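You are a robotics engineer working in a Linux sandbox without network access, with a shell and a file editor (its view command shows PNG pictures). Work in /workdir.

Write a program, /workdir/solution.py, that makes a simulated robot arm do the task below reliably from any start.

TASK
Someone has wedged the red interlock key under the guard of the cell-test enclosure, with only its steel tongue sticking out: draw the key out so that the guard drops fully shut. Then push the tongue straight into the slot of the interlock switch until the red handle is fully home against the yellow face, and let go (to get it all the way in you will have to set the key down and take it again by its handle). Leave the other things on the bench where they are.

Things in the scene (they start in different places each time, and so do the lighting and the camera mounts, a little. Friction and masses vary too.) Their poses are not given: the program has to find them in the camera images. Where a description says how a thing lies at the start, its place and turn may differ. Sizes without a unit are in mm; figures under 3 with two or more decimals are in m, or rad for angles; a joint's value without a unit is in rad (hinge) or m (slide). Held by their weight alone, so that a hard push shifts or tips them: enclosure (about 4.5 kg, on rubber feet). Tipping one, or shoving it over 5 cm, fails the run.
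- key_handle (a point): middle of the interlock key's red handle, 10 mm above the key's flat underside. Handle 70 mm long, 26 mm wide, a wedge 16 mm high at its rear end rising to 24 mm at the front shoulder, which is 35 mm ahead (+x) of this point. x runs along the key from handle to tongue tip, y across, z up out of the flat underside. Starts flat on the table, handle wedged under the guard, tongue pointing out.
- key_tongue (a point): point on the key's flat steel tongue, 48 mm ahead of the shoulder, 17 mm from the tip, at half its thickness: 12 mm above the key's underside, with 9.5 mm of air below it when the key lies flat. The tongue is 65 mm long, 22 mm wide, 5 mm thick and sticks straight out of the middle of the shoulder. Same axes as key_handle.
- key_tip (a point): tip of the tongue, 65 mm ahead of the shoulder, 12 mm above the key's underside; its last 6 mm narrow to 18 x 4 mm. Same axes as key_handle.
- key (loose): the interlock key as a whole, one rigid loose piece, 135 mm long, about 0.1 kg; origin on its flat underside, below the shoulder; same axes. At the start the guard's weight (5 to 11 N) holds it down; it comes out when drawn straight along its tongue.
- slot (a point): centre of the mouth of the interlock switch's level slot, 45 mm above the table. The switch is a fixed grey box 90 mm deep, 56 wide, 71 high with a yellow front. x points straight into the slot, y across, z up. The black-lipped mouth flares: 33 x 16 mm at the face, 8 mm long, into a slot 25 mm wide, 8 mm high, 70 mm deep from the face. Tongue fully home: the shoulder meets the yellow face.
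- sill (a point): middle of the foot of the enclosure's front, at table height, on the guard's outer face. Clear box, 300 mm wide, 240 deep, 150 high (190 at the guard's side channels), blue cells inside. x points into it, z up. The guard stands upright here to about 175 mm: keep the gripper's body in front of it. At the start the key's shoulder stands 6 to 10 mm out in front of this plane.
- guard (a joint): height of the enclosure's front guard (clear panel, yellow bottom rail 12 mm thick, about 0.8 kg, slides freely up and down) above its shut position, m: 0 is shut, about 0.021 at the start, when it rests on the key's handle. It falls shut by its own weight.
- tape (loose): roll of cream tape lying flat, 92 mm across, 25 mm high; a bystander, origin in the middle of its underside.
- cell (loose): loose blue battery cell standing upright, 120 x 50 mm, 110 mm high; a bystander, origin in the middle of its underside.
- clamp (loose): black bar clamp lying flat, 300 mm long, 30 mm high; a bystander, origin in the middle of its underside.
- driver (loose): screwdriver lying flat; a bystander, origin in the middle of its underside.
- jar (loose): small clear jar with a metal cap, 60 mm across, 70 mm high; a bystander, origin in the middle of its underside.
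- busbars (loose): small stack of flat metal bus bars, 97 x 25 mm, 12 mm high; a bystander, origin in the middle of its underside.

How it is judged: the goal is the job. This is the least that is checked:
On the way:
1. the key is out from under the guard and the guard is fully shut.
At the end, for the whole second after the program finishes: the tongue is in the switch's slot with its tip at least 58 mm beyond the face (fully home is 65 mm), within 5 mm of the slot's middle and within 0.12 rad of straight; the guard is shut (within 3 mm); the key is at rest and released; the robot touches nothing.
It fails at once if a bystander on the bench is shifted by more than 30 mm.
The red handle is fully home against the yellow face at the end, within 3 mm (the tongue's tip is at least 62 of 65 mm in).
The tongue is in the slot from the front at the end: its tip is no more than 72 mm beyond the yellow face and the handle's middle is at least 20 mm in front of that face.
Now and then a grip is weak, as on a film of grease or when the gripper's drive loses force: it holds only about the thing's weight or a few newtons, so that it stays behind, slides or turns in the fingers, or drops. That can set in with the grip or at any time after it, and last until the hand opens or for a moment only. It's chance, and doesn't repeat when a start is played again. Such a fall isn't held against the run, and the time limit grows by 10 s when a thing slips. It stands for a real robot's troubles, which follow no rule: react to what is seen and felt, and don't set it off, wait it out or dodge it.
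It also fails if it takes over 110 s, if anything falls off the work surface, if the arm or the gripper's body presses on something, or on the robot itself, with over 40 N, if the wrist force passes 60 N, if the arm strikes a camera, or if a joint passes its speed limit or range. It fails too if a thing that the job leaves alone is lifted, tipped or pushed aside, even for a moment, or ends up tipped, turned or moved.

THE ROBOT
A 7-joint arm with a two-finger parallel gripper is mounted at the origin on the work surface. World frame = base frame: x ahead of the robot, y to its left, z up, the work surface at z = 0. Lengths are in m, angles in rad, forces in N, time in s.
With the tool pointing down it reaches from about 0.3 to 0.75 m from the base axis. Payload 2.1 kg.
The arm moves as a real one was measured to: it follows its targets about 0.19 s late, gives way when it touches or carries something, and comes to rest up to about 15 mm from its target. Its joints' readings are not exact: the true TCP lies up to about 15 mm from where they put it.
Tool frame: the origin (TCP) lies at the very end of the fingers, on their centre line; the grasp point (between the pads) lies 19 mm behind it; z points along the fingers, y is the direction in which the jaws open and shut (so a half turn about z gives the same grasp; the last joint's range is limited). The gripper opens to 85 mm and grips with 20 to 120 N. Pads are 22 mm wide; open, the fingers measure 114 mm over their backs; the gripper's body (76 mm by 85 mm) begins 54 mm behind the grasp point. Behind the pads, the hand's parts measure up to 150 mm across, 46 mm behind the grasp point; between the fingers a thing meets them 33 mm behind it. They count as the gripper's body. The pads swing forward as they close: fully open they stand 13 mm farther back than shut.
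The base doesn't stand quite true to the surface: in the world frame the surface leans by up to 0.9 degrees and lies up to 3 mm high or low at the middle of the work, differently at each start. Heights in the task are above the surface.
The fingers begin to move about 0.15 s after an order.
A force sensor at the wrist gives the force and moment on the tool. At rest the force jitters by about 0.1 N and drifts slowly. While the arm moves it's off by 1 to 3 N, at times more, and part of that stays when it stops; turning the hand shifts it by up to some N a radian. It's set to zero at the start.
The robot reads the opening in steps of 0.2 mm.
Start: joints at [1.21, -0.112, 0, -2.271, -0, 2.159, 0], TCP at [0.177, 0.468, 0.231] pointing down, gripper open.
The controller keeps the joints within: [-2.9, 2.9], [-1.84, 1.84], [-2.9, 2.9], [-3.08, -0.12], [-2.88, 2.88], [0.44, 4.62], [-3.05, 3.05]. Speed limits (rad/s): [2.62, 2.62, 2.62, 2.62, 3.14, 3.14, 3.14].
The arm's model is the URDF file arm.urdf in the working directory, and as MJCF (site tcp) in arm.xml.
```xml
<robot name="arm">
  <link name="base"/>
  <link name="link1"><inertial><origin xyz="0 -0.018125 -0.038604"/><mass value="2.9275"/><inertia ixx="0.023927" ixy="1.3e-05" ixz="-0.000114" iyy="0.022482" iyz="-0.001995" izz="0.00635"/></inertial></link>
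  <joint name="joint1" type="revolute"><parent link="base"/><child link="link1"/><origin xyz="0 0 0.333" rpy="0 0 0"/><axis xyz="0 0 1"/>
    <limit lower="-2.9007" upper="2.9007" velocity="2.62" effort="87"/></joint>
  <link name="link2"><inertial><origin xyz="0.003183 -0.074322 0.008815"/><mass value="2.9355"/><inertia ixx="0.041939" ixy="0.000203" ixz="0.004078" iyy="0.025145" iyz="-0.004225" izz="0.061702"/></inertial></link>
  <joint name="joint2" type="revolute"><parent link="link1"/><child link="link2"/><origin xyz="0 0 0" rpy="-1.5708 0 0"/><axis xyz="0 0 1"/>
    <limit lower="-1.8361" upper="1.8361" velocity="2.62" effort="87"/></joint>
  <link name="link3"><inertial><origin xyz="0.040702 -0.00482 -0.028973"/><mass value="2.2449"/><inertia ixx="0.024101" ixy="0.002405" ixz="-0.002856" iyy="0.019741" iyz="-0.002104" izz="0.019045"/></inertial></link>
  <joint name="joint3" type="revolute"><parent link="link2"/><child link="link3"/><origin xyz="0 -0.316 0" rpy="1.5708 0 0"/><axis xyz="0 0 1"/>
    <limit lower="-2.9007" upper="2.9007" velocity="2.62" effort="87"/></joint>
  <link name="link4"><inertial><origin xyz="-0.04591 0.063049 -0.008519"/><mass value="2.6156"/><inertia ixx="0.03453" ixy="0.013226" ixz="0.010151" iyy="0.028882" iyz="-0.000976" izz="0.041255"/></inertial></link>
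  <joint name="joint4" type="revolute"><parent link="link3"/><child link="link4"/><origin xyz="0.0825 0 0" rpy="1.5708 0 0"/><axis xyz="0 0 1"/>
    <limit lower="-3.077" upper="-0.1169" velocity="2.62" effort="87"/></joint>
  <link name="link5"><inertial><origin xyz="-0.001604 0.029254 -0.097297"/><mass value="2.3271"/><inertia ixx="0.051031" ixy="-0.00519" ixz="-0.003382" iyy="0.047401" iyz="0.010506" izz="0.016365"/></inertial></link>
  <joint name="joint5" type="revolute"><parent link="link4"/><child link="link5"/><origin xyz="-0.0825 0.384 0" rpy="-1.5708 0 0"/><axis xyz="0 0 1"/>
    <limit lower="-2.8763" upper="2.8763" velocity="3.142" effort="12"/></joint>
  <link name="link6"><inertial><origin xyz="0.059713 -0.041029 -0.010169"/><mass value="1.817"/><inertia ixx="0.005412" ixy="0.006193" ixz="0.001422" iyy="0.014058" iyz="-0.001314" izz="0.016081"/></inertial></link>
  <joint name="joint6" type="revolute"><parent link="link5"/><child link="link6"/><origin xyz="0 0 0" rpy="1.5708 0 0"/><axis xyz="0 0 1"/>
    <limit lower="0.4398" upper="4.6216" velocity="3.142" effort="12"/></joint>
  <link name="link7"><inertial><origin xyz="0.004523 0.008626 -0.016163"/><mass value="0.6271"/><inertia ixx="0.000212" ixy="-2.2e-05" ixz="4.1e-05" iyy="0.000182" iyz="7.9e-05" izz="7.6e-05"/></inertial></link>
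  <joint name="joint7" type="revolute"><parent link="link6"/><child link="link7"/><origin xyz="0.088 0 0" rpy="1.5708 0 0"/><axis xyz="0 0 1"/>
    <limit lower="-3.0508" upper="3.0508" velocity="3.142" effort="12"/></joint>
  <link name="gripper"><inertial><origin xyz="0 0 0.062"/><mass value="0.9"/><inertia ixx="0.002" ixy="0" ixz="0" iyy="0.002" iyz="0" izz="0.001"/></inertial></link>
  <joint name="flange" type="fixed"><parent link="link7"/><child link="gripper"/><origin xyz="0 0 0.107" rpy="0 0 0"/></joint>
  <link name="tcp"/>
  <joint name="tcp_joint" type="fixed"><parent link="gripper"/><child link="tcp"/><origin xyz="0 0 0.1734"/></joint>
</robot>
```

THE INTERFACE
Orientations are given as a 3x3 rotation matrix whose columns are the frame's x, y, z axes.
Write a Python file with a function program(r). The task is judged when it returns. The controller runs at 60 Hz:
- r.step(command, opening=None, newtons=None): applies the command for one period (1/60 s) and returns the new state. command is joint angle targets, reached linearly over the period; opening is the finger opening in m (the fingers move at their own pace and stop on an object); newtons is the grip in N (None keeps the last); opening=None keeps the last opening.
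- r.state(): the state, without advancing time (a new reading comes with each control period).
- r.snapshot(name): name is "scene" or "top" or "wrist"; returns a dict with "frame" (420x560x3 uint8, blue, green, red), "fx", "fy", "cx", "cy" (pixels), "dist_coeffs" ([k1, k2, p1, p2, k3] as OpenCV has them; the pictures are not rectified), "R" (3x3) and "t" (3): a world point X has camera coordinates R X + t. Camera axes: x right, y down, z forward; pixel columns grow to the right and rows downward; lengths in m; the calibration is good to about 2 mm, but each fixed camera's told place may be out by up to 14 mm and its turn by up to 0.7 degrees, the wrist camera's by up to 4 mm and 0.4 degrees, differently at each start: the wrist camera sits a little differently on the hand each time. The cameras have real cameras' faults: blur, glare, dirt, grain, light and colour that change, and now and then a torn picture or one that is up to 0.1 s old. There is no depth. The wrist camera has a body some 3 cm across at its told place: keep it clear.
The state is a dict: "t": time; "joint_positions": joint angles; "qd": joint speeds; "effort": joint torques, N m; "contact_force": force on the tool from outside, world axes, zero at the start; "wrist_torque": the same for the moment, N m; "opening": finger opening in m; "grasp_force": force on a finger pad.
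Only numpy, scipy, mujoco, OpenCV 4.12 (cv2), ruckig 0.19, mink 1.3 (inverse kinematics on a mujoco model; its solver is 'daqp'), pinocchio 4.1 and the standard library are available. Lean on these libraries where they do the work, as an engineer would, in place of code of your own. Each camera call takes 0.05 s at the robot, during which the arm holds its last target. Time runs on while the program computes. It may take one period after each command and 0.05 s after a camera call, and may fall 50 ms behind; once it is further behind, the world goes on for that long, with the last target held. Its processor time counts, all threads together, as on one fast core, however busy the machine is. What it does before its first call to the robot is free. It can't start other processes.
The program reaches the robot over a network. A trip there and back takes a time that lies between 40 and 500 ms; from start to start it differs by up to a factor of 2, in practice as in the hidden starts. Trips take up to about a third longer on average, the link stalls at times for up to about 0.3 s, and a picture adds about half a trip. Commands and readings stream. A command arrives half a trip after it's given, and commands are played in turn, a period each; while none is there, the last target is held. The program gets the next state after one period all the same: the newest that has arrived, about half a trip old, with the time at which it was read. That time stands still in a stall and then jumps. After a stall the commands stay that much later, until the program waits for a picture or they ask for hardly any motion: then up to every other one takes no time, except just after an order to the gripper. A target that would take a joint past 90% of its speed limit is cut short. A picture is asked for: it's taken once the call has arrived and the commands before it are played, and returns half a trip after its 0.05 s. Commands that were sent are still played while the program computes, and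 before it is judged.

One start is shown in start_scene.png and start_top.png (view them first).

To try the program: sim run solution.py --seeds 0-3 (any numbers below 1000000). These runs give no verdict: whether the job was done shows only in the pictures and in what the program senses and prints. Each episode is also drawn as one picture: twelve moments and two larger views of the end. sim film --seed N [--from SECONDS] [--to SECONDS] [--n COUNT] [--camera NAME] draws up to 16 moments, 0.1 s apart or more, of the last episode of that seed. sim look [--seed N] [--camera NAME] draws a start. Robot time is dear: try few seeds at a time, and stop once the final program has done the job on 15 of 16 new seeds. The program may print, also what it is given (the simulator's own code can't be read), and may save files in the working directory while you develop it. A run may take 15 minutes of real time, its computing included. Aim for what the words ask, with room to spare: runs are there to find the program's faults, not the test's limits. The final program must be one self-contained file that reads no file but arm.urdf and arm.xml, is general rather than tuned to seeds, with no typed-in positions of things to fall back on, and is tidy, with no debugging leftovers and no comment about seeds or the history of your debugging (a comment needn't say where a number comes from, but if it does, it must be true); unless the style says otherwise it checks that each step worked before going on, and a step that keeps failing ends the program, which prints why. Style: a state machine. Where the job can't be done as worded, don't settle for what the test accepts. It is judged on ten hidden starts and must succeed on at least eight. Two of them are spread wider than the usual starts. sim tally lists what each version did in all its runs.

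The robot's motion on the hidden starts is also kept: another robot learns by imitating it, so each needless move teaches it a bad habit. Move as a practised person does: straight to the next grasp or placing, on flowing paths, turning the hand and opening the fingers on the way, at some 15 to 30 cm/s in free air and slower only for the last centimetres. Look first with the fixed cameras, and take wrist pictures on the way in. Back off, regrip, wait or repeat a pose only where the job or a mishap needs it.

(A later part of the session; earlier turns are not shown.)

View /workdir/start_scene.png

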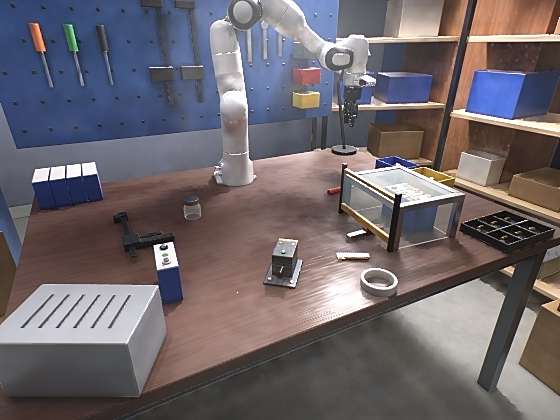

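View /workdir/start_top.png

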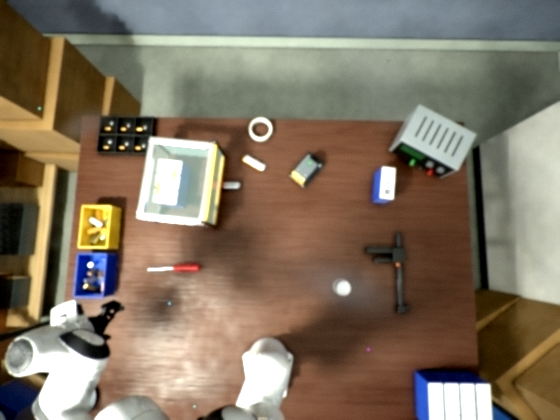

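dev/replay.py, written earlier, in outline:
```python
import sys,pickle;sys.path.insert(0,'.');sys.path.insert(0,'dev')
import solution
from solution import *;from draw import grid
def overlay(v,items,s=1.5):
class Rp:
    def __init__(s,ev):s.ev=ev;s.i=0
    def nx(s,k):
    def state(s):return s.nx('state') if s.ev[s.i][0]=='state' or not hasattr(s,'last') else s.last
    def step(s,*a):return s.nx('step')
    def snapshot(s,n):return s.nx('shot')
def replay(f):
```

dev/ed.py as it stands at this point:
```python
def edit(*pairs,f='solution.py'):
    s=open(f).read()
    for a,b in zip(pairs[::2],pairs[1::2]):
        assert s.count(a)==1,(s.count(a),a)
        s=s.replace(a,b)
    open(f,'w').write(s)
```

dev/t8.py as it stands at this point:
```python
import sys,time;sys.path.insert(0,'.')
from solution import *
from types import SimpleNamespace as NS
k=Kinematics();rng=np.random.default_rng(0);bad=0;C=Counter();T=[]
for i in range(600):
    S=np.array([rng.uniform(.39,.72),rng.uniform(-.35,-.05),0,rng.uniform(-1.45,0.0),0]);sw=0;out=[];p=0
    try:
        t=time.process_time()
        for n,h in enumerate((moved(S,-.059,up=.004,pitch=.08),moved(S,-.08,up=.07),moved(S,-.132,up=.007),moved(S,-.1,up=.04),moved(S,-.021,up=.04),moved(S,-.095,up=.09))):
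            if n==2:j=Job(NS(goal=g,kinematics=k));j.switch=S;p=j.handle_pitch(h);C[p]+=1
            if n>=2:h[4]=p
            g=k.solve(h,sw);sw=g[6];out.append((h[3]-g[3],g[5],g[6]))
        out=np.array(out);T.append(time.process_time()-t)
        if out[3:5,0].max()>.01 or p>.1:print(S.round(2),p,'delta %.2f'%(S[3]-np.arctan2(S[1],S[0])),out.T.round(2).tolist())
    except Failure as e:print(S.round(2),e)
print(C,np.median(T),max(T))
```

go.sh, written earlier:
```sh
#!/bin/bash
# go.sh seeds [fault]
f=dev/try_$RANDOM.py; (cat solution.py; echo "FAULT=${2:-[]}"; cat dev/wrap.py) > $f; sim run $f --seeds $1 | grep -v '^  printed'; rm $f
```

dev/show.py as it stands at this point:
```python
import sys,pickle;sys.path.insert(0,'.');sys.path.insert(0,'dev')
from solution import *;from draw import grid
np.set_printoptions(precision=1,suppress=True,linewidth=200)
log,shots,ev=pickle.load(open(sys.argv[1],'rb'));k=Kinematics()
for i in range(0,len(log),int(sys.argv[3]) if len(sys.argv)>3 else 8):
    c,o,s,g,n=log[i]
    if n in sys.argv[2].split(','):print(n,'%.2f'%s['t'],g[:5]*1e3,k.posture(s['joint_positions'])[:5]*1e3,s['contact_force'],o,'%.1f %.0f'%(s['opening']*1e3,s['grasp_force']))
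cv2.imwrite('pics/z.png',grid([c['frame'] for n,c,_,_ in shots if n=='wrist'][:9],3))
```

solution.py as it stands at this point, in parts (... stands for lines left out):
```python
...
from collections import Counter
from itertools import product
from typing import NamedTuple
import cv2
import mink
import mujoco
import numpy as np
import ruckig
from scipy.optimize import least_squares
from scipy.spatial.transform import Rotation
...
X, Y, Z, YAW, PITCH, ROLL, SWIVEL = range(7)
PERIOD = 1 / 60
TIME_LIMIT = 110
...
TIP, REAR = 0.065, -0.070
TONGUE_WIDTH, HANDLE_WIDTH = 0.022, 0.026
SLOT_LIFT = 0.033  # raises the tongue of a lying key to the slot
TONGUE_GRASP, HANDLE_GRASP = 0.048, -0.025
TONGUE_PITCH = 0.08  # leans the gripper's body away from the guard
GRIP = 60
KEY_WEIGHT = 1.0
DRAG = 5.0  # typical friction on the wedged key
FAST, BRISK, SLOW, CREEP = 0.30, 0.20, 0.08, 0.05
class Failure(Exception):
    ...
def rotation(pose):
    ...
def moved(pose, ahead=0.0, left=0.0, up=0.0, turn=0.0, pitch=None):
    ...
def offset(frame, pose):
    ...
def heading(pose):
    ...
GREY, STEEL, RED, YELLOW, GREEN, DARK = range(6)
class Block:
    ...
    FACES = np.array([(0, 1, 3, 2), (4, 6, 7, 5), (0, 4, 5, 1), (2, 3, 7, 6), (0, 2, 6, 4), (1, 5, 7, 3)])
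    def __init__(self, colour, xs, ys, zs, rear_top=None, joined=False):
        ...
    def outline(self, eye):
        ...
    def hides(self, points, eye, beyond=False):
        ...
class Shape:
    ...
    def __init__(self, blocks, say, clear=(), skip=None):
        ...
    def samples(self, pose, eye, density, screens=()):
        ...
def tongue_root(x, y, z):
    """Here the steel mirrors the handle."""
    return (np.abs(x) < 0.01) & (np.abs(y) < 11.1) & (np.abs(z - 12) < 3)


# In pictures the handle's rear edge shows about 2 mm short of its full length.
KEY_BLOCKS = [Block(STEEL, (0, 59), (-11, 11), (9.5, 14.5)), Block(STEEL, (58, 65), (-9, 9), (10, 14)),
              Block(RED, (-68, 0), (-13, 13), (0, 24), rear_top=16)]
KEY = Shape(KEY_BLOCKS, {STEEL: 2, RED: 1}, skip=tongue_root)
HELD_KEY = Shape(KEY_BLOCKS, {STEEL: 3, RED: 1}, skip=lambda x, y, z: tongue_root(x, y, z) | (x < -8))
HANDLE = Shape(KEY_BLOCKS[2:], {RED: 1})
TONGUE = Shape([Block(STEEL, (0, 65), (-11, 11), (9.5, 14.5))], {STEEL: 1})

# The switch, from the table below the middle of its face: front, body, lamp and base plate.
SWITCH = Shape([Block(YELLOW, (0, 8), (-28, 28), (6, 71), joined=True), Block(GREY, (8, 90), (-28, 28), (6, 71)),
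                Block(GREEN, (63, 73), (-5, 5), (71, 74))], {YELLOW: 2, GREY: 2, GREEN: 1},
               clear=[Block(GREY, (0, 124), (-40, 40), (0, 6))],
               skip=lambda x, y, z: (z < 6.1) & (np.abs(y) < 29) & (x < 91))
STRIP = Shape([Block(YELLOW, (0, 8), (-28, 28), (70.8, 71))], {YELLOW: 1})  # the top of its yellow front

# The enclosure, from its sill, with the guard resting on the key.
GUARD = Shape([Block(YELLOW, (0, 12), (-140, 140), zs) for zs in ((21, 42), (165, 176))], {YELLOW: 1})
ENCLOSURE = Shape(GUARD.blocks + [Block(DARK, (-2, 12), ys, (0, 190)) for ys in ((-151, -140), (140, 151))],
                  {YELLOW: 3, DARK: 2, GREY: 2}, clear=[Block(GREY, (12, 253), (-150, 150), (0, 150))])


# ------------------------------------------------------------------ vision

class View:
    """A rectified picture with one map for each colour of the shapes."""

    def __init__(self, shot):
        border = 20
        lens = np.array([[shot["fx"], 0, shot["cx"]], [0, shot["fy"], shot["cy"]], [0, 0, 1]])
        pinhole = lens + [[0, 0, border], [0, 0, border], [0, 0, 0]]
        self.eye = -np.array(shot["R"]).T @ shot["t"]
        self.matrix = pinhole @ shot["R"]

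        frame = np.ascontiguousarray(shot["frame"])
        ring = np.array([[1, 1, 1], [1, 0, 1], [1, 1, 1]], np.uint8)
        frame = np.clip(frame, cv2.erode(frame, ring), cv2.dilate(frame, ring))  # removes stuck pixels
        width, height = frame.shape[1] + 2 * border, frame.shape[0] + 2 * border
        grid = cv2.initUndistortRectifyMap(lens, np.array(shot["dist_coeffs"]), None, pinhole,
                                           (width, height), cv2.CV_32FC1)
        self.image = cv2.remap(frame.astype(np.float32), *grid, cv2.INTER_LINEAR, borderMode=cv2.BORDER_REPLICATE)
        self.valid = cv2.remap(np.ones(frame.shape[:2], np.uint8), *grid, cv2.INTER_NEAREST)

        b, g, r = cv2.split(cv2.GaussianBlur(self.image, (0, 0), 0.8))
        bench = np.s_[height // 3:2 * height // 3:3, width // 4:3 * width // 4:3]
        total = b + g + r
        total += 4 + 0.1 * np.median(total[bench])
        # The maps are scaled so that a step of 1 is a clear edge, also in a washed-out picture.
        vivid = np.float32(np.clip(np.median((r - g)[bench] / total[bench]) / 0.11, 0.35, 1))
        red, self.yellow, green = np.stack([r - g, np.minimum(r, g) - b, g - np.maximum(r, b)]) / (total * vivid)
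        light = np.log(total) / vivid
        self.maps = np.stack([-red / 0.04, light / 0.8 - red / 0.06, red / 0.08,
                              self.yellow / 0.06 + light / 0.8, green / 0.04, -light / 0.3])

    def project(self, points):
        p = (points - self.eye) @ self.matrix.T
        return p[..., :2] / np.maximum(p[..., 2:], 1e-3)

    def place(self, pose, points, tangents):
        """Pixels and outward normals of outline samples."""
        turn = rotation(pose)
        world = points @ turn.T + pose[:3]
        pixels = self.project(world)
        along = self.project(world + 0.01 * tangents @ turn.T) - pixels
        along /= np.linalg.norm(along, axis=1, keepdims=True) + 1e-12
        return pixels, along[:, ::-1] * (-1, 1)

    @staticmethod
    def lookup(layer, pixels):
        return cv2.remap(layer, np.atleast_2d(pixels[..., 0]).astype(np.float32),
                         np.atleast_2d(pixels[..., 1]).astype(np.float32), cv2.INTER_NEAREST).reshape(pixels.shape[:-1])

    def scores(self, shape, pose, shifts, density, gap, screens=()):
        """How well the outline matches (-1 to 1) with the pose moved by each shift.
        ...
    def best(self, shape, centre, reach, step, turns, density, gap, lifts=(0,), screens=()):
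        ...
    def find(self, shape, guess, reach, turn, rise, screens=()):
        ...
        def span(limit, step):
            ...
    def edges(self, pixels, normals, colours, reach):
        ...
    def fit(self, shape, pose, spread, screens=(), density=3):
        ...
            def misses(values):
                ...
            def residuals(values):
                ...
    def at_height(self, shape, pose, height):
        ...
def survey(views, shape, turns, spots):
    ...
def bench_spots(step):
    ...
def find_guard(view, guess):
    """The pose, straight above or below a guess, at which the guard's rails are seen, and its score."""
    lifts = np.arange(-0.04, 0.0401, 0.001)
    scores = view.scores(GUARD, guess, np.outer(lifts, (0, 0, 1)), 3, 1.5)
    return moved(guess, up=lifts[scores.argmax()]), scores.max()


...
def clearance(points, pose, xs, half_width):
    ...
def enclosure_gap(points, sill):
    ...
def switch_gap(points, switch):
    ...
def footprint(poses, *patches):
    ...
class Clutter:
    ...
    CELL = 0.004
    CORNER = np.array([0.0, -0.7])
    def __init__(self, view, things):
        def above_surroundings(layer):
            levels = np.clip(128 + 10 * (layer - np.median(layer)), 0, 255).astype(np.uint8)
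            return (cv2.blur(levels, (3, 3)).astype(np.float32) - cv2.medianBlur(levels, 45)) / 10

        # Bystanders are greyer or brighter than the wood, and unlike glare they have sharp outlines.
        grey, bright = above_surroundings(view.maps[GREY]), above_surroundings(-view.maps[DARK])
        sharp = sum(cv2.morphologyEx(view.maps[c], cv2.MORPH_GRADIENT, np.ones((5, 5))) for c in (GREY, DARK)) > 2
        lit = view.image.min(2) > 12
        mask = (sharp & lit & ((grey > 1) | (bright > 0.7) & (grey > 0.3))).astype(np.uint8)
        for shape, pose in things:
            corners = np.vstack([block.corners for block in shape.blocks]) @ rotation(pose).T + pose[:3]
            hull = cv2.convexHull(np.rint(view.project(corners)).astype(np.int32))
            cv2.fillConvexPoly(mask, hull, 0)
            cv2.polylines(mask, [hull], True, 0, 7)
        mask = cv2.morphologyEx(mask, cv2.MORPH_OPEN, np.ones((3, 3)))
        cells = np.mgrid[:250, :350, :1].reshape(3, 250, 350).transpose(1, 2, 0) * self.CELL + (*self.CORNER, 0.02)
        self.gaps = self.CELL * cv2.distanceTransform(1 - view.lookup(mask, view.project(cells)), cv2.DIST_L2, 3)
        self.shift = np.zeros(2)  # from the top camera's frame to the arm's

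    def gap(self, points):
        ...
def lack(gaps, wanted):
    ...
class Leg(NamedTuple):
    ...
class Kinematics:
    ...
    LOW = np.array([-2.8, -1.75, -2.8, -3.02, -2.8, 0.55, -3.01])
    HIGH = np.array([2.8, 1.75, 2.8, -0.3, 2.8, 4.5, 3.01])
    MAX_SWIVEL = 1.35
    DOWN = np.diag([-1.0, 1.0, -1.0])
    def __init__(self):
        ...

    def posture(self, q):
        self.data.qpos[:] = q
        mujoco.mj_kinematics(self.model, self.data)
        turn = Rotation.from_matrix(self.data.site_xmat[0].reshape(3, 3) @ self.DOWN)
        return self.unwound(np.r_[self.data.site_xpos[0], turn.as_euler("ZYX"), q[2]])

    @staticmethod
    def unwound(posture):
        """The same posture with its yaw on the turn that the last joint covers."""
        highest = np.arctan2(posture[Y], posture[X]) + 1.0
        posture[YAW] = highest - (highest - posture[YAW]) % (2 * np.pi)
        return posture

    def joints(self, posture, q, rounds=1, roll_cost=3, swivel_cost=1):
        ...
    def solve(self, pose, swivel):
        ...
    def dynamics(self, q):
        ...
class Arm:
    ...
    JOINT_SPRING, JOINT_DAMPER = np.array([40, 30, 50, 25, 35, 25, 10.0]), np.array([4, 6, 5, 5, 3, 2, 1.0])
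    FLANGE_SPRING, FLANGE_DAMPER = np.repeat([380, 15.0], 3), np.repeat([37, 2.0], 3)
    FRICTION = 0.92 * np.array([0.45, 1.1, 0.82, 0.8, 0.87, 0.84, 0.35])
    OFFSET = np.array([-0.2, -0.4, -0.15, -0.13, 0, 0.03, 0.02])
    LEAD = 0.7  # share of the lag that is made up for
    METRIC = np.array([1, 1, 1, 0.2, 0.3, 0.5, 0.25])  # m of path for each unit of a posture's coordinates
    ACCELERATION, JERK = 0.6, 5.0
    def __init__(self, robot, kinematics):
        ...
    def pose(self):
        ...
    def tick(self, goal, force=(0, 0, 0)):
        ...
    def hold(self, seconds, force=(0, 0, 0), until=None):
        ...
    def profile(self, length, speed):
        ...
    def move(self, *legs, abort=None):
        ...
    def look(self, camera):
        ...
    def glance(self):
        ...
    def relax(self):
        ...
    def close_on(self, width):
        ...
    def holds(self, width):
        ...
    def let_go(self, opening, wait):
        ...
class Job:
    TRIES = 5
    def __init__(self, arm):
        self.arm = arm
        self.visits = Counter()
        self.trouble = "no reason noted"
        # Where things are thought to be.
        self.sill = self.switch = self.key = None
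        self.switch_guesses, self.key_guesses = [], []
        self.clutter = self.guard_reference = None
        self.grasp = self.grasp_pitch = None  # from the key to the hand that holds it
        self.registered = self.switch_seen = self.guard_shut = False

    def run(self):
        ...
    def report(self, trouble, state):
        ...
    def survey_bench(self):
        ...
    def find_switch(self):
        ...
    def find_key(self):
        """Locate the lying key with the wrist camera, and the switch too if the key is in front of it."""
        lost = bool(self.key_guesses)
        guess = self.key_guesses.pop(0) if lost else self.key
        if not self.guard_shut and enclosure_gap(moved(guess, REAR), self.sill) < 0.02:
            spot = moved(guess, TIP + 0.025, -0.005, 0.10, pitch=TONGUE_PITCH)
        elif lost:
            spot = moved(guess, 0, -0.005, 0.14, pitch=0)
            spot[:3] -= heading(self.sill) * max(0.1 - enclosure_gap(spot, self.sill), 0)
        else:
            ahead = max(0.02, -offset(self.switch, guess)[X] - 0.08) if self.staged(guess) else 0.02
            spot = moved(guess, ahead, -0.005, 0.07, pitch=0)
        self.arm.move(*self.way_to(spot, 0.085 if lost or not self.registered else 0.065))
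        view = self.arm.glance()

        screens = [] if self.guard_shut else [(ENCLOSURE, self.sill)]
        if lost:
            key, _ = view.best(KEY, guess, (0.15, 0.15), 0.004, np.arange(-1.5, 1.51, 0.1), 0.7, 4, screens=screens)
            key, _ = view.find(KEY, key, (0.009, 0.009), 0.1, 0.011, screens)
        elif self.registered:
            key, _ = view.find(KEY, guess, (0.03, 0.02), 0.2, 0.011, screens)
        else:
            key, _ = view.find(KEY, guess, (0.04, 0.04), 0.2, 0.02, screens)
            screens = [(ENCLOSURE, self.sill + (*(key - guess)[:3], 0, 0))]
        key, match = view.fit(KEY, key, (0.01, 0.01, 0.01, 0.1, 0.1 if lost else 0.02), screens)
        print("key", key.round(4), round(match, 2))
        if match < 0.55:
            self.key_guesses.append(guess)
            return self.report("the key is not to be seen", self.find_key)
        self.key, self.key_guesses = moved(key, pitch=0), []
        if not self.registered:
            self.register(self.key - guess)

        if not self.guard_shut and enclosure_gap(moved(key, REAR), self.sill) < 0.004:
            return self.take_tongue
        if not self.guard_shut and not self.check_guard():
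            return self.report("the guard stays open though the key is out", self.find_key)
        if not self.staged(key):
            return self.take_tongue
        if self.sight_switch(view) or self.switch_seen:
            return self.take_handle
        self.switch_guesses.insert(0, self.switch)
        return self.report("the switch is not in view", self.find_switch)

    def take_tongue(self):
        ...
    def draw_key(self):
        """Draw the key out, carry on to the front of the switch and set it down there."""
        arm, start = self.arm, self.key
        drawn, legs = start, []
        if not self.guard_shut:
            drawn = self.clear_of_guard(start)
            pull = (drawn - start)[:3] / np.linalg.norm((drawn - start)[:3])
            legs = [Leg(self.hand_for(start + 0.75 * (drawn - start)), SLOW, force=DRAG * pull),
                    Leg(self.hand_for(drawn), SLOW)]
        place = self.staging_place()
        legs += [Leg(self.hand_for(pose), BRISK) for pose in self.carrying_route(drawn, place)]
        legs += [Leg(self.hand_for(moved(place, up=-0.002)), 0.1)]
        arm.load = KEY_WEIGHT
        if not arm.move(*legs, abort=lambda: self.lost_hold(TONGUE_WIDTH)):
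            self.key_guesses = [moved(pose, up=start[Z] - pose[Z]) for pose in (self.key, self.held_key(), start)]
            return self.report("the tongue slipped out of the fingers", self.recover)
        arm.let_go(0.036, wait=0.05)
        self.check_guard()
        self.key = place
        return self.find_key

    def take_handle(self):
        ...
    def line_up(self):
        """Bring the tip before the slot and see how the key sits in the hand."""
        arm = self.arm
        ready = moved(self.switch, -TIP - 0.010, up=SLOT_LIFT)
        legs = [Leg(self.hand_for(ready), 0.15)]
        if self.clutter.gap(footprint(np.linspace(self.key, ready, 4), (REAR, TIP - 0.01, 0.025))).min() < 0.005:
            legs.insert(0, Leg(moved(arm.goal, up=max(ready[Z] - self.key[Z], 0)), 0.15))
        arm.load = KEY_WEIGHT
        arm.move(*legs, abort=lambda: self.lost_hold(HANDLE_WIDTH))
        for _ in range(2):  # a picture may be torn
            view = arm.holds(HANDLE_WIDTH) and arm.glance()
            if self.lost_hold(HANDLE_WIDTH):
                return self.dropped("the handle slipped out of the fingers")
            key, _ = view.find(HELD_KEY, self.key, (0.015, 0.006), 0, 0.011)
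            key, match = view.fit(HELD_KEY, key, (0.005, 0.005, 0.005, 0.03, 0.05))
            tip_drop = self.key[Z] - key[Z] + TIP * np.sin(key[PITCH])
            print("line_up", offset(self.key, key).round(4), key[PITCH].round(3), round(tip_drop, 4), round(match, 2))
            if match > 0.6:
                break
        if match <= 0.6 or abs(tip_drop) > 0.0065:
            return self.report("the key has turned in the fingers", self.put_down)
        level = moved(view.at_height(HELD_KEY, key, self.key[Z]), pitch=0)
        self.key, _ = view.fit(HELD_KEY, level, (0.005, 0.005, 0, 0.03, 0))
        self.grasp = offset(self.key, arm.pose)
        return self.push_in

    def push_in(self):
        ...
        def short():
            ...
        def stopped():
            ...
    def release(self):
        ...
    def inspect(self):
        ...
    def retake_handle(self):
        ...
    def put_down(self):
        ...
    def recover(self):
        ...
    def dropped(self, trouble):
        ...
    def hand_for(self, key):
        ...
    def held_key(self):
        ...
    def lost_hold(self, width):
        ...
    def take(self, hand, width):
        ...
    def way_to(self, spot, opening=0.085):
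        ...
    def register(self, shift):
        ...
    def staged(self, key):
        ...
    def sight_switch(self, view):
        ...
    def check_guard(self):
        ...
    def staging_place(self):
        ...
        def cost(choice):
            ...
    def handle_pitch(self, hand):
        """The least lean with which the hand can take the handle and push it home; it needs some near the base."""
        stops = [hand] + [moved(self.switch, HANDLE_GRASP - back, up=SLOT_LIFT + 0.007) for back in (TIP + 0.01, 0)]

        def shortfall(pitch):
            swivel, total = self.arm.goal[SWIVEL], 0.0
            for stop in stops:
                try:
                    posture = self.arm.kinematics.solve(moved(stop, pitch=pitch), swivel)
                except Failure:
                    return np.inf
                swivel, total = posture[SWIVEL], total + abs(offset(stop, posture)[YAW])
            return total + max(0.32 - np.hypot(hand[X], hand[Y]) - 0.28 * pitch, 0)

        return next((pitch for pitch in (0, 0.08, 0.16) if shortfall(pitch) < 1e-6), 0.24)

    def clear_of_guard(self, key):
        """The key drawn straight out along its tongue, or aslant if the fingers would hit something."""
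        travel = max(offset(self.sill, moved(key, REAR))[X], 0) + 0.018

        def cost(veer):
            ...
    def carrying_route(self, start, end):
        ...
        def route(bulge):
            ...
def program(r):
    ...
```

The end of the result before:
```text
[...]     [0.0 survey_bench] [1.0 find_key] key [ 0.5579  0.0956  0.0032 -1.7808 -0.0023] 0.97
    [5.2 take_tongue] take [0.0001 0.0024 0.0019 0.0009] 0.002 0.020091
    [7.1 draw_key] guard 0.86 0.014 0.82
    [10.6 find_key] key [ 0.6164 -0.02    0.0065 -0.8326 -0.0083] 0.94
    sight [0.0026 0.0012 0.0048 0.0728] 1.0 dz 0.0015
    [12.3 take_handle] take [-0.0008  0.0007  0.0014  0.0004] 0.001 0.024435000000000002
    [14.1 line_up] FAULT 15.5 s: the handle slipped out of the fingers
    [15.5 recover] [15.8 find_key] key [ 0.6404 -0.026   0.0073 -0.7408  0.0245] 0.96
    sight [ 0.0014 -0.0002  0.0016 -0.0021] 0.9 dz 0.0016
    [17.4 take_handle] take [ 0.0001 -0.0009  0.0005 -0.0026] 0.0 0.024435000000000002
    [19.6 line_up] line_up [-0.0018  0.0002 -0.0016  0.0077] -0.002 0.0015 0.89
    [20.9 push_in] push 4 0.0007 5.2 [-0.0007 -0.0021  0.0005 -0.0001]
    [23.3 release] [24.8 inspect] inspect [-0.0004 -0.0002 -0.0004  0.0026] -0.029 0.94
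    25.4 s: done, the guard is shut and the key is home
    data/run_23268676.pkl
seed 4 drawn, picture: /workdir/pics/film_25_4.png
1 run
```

```bash
cd /workdir; python - <<'E'
import sys;sys.path.insert(0,'dev')
from replay import *
ims=replay('data/run_23111517.pkl')[1:7]+replay('data/run_23210241.pkl')[4:6]
cv2.imwrite('pics/z.png',cv2.resize(grid(ims,4),None,fx=.5,fy=.5,interpolation=cv2.INTER_AREA))
E
```

View /workdir/pics/z.png

```text
key [ 0.668   0.1149  0.005  -1.3839 -0.006 ] 0.96
take [ 0.0008 -0.0004  0.0015  0.0002] 0.001 0.020091
guard 0.84 0.002 0.73
key [ 0.5345  0.0017  0.0087 -1.1594 -0.0008] 0.22
12.8 s: the key is not to be seen
key [ 0.5151  0.1382  0.0132 -0.8968 -0.0155] 0.25
14.4 s: the key is not to be seen
key [ 0.5171  0.1634 -0.0116 -1.2524  0.0114] 0.44
15.3 s: the key is not to be seen
key [ 0.5138  0.1725 -0.0093 -1.1247 -0.0064] 0.35
16.2 s: the key is not to be seen
key [ 0.5219  0.1421  0.0205 -1.0697 -0.0029] 0.52
17.1 s: the key is not to be seen
key [ 0.6098  0.1499 -0.0073  0.2898 -0.0109] 0.35
18.0 s: the key is not to be seen
key [ 0.5216  0.155  -0.0063 -1.0648  0.0153] 0.38
19.0 s: the key is not to be seen
key [ 0.5191  0.1601 -0.0063 -1.0834  0.0259] 0.49
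19.8 s: the key is not to be seen
key [ 0.6112  0.1415  0.0025  0.2844 -0.0145] 0.35
20.8 s: the key is not to be seen
giving up: find_key keeps failing: the key is not to be seen
peak [ 2.6953  3.6137 -0.6711] 13.6667 find_key
key [ 0.5556  0.134   0.0065 -1.8113  0.0034] 0.76
take [0.0004 0.0008 0.0012 0.0002] 0.001 0.01991
10.0 s: the tongue slipped out of the fingers
key [ 0.4834 -0.0787  0.0004 -1.1651  0.021 ] 0.93
guard 0.84 0.017 0.84
take [-0.001   0.001   0.0008 -0.0002] 0.001 0.020091
guard 0.84 0.017 0.85
key [ 0.4521 -0.2195  0.0034 -0.8224 -0.003 ] 0.94
sight [-0.004  -0.0031 -0.002   0.0032] 1.0 dz 0.0011
take [-0.0003  0.0005  0.0006  0.0006] -0.001 0.024978
line_up [ 0.0012  0.0015 -0.0001  0.013 ] -0.0 0.0001 0.83
push 4 -0.0083 0.4 [ 0.0083  0.0014  0.004  -0.0005]
inspect [-0.0299  0.0015 -0.0026  0.0025] -0.015 0.61
26.6 s: the handle stands 30 mm short of home
take [-0.0006  0.001   0.0004  0.    ] -0.002 0.024073
push 4 0.0065 4.0 [-0.0065 -0.0004  0.0036  0.    ]
push 10 0.0026 9.9 [-0.0026 -0.0005  0.0042 -0.0003]
push 16 0.0024 13.3 [-0.0024 -0.0005  0.0044 -0.0002]
inspect [-0.0004  0.0015 -0.0003 -0.0176] -0.019 1.0
32.8 s: done, the guard is shut and the key is home
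peak [-7.2611  4.1294 27.3788] 20.9 take_handle
```

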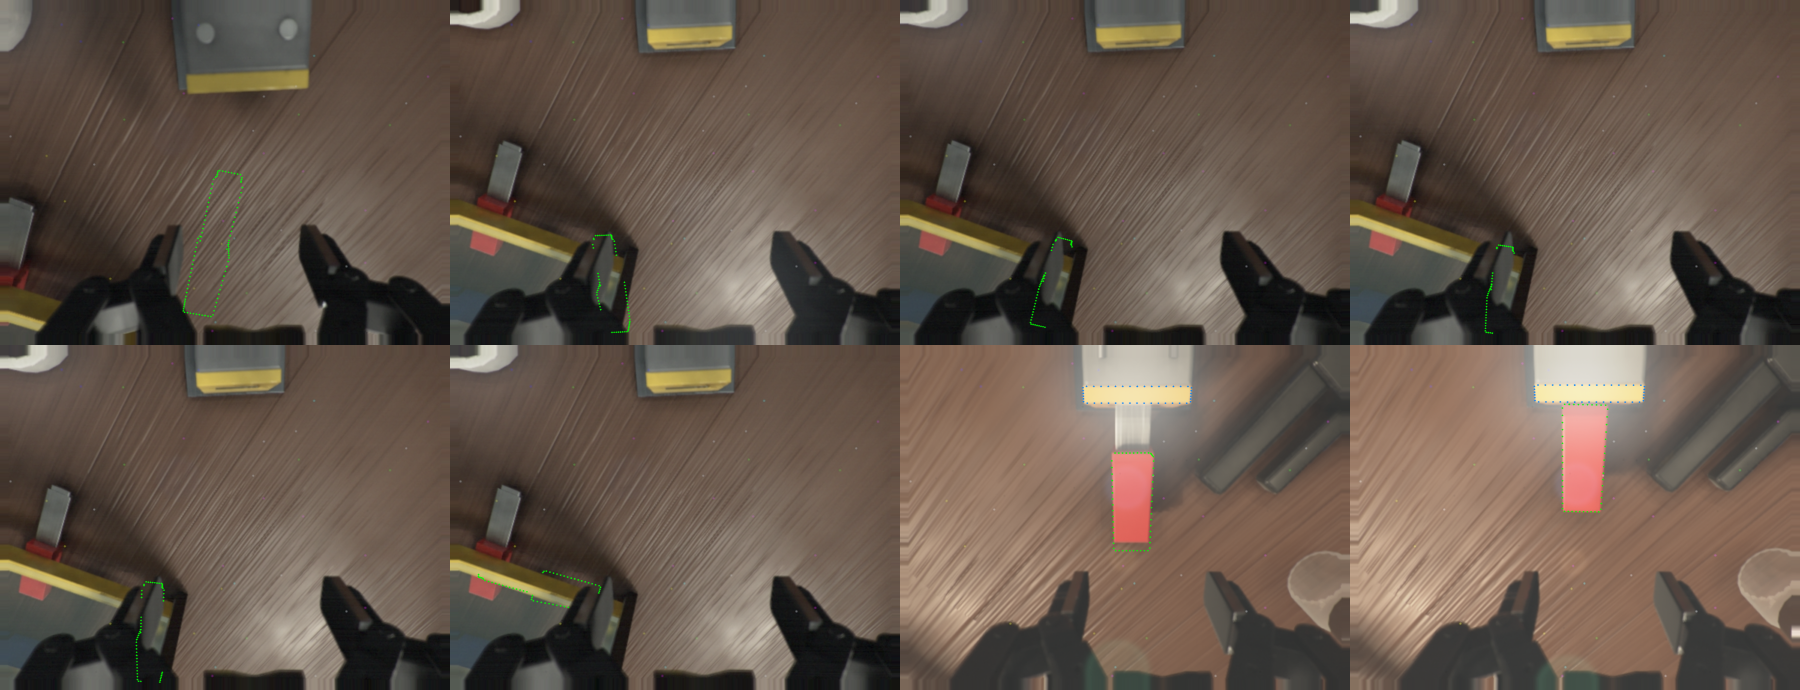

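```bash
cd /workdir; python - <<'E'
import sys;sys.path.insert(0,'dev')
from ed import edit
edit("HANDLE = Shape(KEY_BLOCKS[2:], {RED: 1})","HANDLE = Shape(KEY_BLOCKS[2:], {RED: 1}, skip=lambda x, y, z: (x > -0.01) & (z < 23.9))",
'''

# ------------------------------------------------------------------ vision
''','''
# The open hand, from its TCP: fingers, their links and the palm.
OPEN_HAND = Shape([Block(DARK, (-14, 14), ys, (8, 60)) for ys in ((-60, -38), (38, 60))]
                  + [Block(DARK, (-20, 20), ys, (55, 100)) for ys in ((-75, -26), (26, 75))]
                  + [Block(DARK, (-38, 38), (-43, 43), (88, 120))], {})


# ------------------------------------------------------------------ vision
''',
'''    @staticmethod
    def lookup(''','''    def blank(self, mask, shape, pose, margin):
        """Clear the shape's picture, and margin pixels around it, in a mask."""
        for block in shape.blocks:
            hull = cv2.convexHull(np.rint(self.project(block.corners @ rotation(pose).T + pose[:3])).astype(np.int32))
            cv2.fillConvexPoly(mask, hull, 0)
            cv2.polylines(mask, [hull], True, 0, 2 * margin + 1)

    @staticmethod
    def lookup(''',
'''            corners = np.vstack([block.corners for block in shape.blocks]) @ rotation(pose).T + pose[:3]
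            hull = cv2.convexHull(np.rint(view.project(corners)).astype(np.int32))
            cv2.fillConvexPoly(mask, hull, 0)
            cv2.polylines(mask, [hull], True, 0, 7)
''','''            view.blank(mask, shape, pose, 4)
''',
'''    return moved(guess, up=lifts[scores.argmax()]), scores.max()''','''    return moved(guess, up=np.median(lifts[scores > scores.max() - 0.08])), scores.max()''',
'''        if lost:
            key, _ = view.best(KEY, guess, (0.15, 0.15), 0.004, np.arange(-1.5, 1.51, 0.1), 0.7, 4, screens=screens)
''','''        if lost:
            view.blank(view.valid, OPEN_HAND, self.arm.pose, 3)
            key, _ = view.best(KEY, guess, (0.15, 0.15), 0.004, np.arange(-1.5, 1.51, 0.1), 0.7, 4, screens=screens)
''',
'''        if match < 0.55:
            self.key_guesses.append(guess)
''','''        if match < (0.62 if lost else 0.55):
            self.key_guesses += [guess] if lost else [guess, *self.trail]
''',
"self.switch_guesses, self.key_guesses = [], []","self.switch_guesses, self.key_guesses = [], []\n        self.trail = []  # where the key may have been left behind on its last way",
'''        arm.load = KEY_WEIGHT
        if not arm.move(*legs, abort=lambda: self.lost_hold(TONGUE_WIDTH)):
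            self.key_guesses = [moved(pose, up=start[Z] - pose[Z]) for pose in (self.key, self.held_key(), start)]
            return self.report("the tongue slipped out of the fingers", self.recover)
        arm.let_go(0.036, wait=0.05)
        self.check_guard()
        self.key = place
        return self.find_key
''','''        self.trail = [start + offset(start, place)[YAW] / 2 * np.eye(5)[YAW] + (*(place - start)[:3] / 2, 0, 0), start]

        def slipped():
            slack = arm.state["grasp_force"] < 0.1 * GRIP and enclosure_gap(moved(self.key, REAR), self.sill) < 0
            return self.lost_hold(TONGUE_WIDTH) or slack

        arm.load = KEY_WEIGHT
        if not arm.move(*legs, abort=slipped):
            self.key_guesses = [moved(self.key, up=start[Z] - self.key[Z]), *self.trail]
            return self.report("the tongue slipped out of the fingers", self.recover)
        arm.let_go(0.036, wait=0.05)
        self.key = place
        if not self.check_guard():
            self.key_guesses = [start, place, self.trail[0]]
            return self.report("the guard is still open", self.find_key)
        return self.find_key
''',
"self.trail = [start + offset(start, place)[YAW] / 2 * np.eye(5)[YAW] + (*(place - start)[:3] / 2, 0, 0), start]","self.trail = [moved(start, *offset(start, place) / 2), start]",
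'''        return next((pitch for pitch in (0, 0.08, 0.16) if shortfall(pitch) < 1e-6), 0.24)''','''        if shortfall(0) < 1e-6:
            return 0.0
        return min((0, 0.08, 0.16, -0.16, 0.24), key=lambda pitch: shortfall(pitch) + 0.01 * abs(pitch))''',
"it needs some near the base.","it helps at the ends of its reach.",
'''"""The least lean with which the hand can take the handle and push it home; it helps at the ends of its reach."""''','''"""The least lean with which the hand can take the handle and push it home, at the ends of its reach."""''',
)
E
python dev/t8.py | cut -c1-150
python dev/replay.py data/run_23210241.pkl | grep -e guard -e inspect;python dev/replay.py data/run_23268676.pkl | grep -e guard -e inspect -e key
dev/go.sh 1 "[('draw_key',0.25,3,0.026)]"; dev/go.sh 121,148; dev/go.sh 6 "[('push_in',0.05,0.5,0.0275)]"
```

```text
[ 0.4  -0.11  0.   -0.13  0.  ] 0.08 delta 0.14 [[0.0, 0.16, 0.08, 0.12, 0.08, 0.24], [-0.07, -0.09, -0.07, -0.09, -0.08, -0.07], [0.26, 0.18, 0.15, 0
[ 0.42 -0.16  0.   -0.11  0.  ] 0.24 delta 0.26 [[0.0, 0.32, 0.0, 0.0, 0.0, 0.4], [-0.06, -0.07, -0.04, -0.01, 0.0, -0.08], [0.6, 0.21, 1.08, 1.35, 1.
[ 0.41 -0.2   0.   -0.37  0.  ] 0.24 delta 0.08 [[0.0, 0.08, 0.0, 0.0, 0.0, 0.2], [-0.04, -0.09, -0.05, -0.04, 0.0, -0.09], [0.31, 0.26, 0.59, 1.09, 1
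[ 0.39 -0.13  0.   -0.47  0.  ] 0.16 delta -0.14 [[0.0, 0.0, -0.0, 0.0, -0.0, 0.0], [-0.0, 0.0, -0.0, -0.0, -0.01, -0.0], [0.01, 0.01, -0.0, -0.01, 0.
[ 0.4  -0.05  0.   -0.26  0.  ] 0.16 delta -0.13 [[-0.0, 0.0, 0.0, 0.0, 0.0, 0.0], [-0.0, 0.0, -0.01, -0.01, -0.02, -0.02], [0.01, 0.01, 0.01, 0.01, 0
[ 0.4  -0.18  0.   -0.21  0.  ] -0.16 delta 0.22 [[0.0, 0.28, 0.0, 0.24, 0.04, 0.24], [-0.07, -0.08, -0.01, -0.08, -0.08, -0.09], [0.49, 0.21, 0.23, 0
[ 0.42 -0.09  0.   -0.06  0.  ] 0 delta 0.15 [[0.0, 0.2, 0.04, 0.12, 0.04, 0.24], [-0.06, -0.08, -0.07, -0.08, -0.08, -0.07], [0.37, 0.22, 0.2, 0.15, 
[ 0.4  -0.13  0.   -0.3   0.  ] 0.16 delta 0.00 [[0.0, 0.0, 0.0, 0.0, 0.0, 0.12], [-0.03, -0.08, -0.06, -0.08, -0.05, -0.08], [0.16, 0.16, 0.16, 0.16,
[ 0.41 -0.15  0.   -0.05  0.  ] 0.24 delta 0.31 [[0.0, 0.36, 0.0, 0.24, 0.0, 0.48], [-0.08, -0.09, -0.01, -0.09, -0.0, -0.07], [0.66, 0.18, 1.29, 1.35
[ 0.42 -0.2   0.   -0.07  0.  ] 0.16 delta 0.38 [[0.0, 0.44, 0.0, 0.0, 0.0, 0.48], [-0.05, -0.07, -0.02, -0.09, 0.0, -0.09], [0.82, 0.1, 1.21, 1.37, 1
[ 0.69 -0.32  0.   -0.04  0.  ] 0.0 delta 0.40 [[0.0, 0.0, 0.0, 0.0, 0.04, 0.0], [-0.07, -0.01, 0.0, 0.0, -0.01, -0.0], [1.11, 1.27, 1.27, 1.27, 1.31,
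[ 0.39 -0.12  0.   -0.54  0.  ] 0.16 delta -0.24 [[-0.0, -0.0, 0.0, 0.0, 0.0, -0.0], [-0.0, 0.0, 0.0, -0.0, 0.0, -0.0], [0.0, 0.0, 0.0, 0.0, 0.0, 0.0]
Counter({0.0: 573, 0.08: 17, 0.16: 5, 0.24: 3, -0.16: 2}) 0.013922516999999468 0.6216973340000003
guard 0.84 0.019 0.84
guard 0.84 0.019 0.85
inspect [-0.0239  0.0015 -0.0028 -0.0025] -0.047 1.0
inspect [-0.0004  0.0015 -0.0003 -0.0176] -0.019 1.0
32.8 s: done, the guard is shut and the key is home
key [ 0.5579  0.0956  0.0032 -1.7808 -0.0023] 0.97
guard 0.86 0.018 0.82
key [ 0.6164 -0.02    0.0065 -0.8326 -0.0083] 0.94
key [ 0.6404 -0.026   0.0073 -0.7408  0.0245] 0.96
inspect [-0.0004 -0.0002 -0.0004  0.0026] -0.029 0.94
25.4 s: done, the guard is shut and the key is home
seed 1: ran (27.6 s, 0.37 s of it while the program computed)
  peaks (forces smoothed over 0.04 s; joint_speed as a share of its limit): {'wrist_N': 6.48, 'joint_speed': 0.3}
    [0.0 survey_bench] [1.1 find_key] key [ 0.668   0.115   0.0049 -1.3841 -0.0062] 0.97
    [5.5 take_tongue] take [ 0.0009 -0.0003  0.0017  0.0002] 0.001 0.020091
    [7.5 draw_key] FAULT 8.6 s: the tongue slipped out of the fingers
    [8.6 recover] [9.0 find_key] key [ 0.6711  0.0949  0.0074 -1.3678 -0.0155] 0.96
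    [10.9 take_tongue] take [ 0.0003 -0.0009  0.0007 -0.0007] -0.001 0.020996
    [12.9 draw_key] guard 0.84 0.019 0.81
    [16.1 find_key] key [ 0.5339 -0.0173  0.0054 -0.9458  0.0094] 0.92
    sight [-0.0012 -0.0017  0.0034  0.0439] 1.0 dz 0.0029
    [17.9 take_handle] take [-0.0003  0.0002  0.0005  0.0003] -0.0 0.024978
    [19.8 line_up] line_up [-0.0002  0.004  -0.0014 -0.004 ] 0.003 0.0016 0.92
    [21.3 push_in] push 4 -0.0003 3.9 [ 0.0003 -0.0009  0.0006  0.0008]
    [23.8 release] [25.2 inspect] inspect [-0.001   0.0012 -0.0001  0.0049] -0.011 1.0
    26.0 s: done, the guard is shut and the key is home
    data/run_23423772.pkl
seed 1 drawn, picture: /workdir/pics/film_26_1.png
1 run
seed 121: ran (26.26 s, 0.42 s of it while the program computed)
  peaks (forces smoothed over 0.04 s; joint_speed as a share of its limit): {'wrist_N': 13.41, 'joint_speed': 0.28}
    [0.0 survey_bench] [1.4 find_key] key [ 0.6129  0.072   0.0068 -1.5344 -0.0094] 0.87
    [6.0 take_tongue] take [ 0.0006  0.0008  0.0016 -0.0004] 0.001 0.01991
    [8.2 draw_key] guard 0.92 0.02 0.91
    [13.8 find_key] key [ 0.319  -0.0508  0.0059 -0.3134 -0.0013] 0.96
    sight [ 0.0059 -0.0057  0.002   0.062 ] 0.95 dz 0.0029
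    [15.7 take_handle] take [ 0.0006  0.0015 -0.0001  0.0022] 0.0 0.024435000000000002
    [17.9 line_up] line_up [ 0.0005  0.0006 -0.0041  0.022 ] -0.02 0.0028 0.94
    [19.6 push_in] push 4 -0.0005 3.4 [ 0.0005 -0.0009  0.0004 -0.0024]
    [22.2 release] [23.7 inspect] inspect [ 0.0001  0.0014 -0.0003 -0.0093] -0.012 1.0
    24.6 s: done, the guard is shut and the key is home
    data/run_23500044.pkl
seed 148: ran (46.54 s, 0.71 s of it while the program computed)
  peaks (forces smoothed over 0.04 s; joint_speed as a share of its limit): {'wrist_N': 28.12, 'joint_speed': 0.69}
    [0.0 survey_bench] [0.9 find_key] key [ 0.5047  0.2219  0.0098 -1.545  -0.0015] 0.53
    4.6 s: the key is not to be seen
    [4.6 find_key] key [ 0.5048  0.2216  0.0091 -1.5474 -0.0164] 0.7
    [5.3 take_tongue] take [ 0.0003  0.0003  0.0011 -0.0003] 0.002 0.01991
    [7.3 draw_key] 7.9 s: the tongue slipped out of the fingers
    [7.9 recover] [8.2 find_key] key [ 0.5061  0.22    0.0111 -1.5229 -0.0164] 0.75
    [10.2 take_tongue] take [0.0004 0.     0.0006 0.001 ] 0.002 0.019548
    [12.2 draw_key] 13.3 s: the tongue slipped out of the fingers
    [13.3 recover] [13.6 find_key] key [ 0.5071  0.2186  0.0105 -1.4822 -0.0213] 0.76
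    [15.5 take_tongue] take [ 0.0009 -0.0007  0.0003 -0.0007] -0.001 0.020815
    [17.5 draw_key] guard 0.99 0.02 0.99
    [22.4 find_key] key [ 0.3641 -0.2008  0.0032 -0.1864  0.0132] 0.85
    sight [-0.005  -0.0121 -0.0041  0.0198] 1.0 dz 0.0019
    [24.5 take_handle] 26.7 s: the fingers missed the handle
    [26.7 recover] [26.9 find_key] key [ 0.3939 -0.1795  0.0039 -0.3331  0.0103] 0.78
    sight [ 0.0002  0.0005  0.0009 -0.0019] 1.0 dz 0.0011
    [28.8 take_handle] 30.8 s: the fingers missed the handle
    [30.8 recover] [31.1 find_key] key [ 0.4165 -0.1608  0.0039 -0.317   0.0053] 0.41
    32.8 s: the key is not to be seen
    [32.8 find_key] key [ 0.4173 -0.1582  0.0043 -0.371   0.0734] 0.96
    sight [ 0.001  -0.0017  0.0037 -0.0072] 1.0 dz 0.0039
    [35.0 take_handle] take [0.     0.0013 0.0012 0.0003] -0.001 0.024254
    [37.2 line_up] line_up [ 0.0021  0.0028 -0.0023  0.0031] 0.003 0.0024 0.65
    [39.5 push_in] push 4 0.0002 5.2 [-0.0002 -0.0007 -0.0005 -0.0006]
    [41.9 release] [44.3 inspect] inspect [-0.0007  0.0015 -0.0014  0.0047] -0.028 0.99
    45.0 s: done, the guard is shut and the key is home
    data/run_23599495.pkl
seed 121 drawn, picture: /workdir/pics/film_28_121.png
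seed 148 drawn, picture: /workdir/pics/film_28_148.png
2 run
seed 6: ran (31.97 s, 0.53 s of it while the program computed)
  peaks (forces smoothed over 0.04 s; joint_speed as a share of its limit): {'wrist_N': 7.68, 'joint_speed': 0.31}
    [0.0 survey_bench] [0.9 find_key] key [ 0.4899  0.2363  0.0122 -1.6271 -0.0009] 0.93
    [4.7 take_tongue] take [ 0.0005  0.0011  0.0011 -0.0003] 0.001 0.020815
    [6.6 draw_key] guard 0.97 0.019 0.98
    [10.4 find_key] key [ 0.4215 -0.0816  0.0121 -1.2711 -0.0042] 0.94
    sight [ 0.0006 -0.0027  0.0016  0.0211] 1.0 dz 0.0017
    [12.1 take_handle] take [-0.0006  0.0011  0.0002  0.0008] 0.001 0.024978
    [14.0 line_up] line_up [-0.0038  0.0012 -0.0028  0.0086] 0.018 0.004 0.91
    [15.7 push_in] FAULT push 4 0.0188 0.5 [-0.0188  0.0025  0.0028 -0.001 ]
    [17.6 release] [18.9 inspect] inspect [-0.058   0.0062 -0.0006  0.0269] -0.01 0.48
    inspect [-0.0786  0.0084 -0.0328  0.1068] -0.005 1.0
    20.4 s: the key is not in the slot
    [20.4 recover] [20.8 find_key] key [ 0.431  -0.1142  0.0127 -1.1507  0.0089] 0.97
    sight [ 0.0018 -0.0019  0.0015 -0.0013] 1.0 dz 0.0017
    [22.3 take_handle] take [ 0.002  -0.0004  0.0004 -0.0023] -0.001 0.024073
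    [24.5 line_up] line_up [-0.0022 -0.     -0.0034  0.0018] 0.0 0.0034 0.9
    [25.9 push_in] push 4 0.0012 5.2 [-0.0012  0.0002  0.0001  0.0016]
    [28.3 release] [29.7 inspect] inspect [-0.0005 -0.0001 -0.0009  0.0009] -0.029 1.0
    30.4 s: done, the guard is shut and the key is home
    data/run_23692173.pkl
seed 6 drawn, picture: /workdir/pics/film_29_6.png
1 run
```

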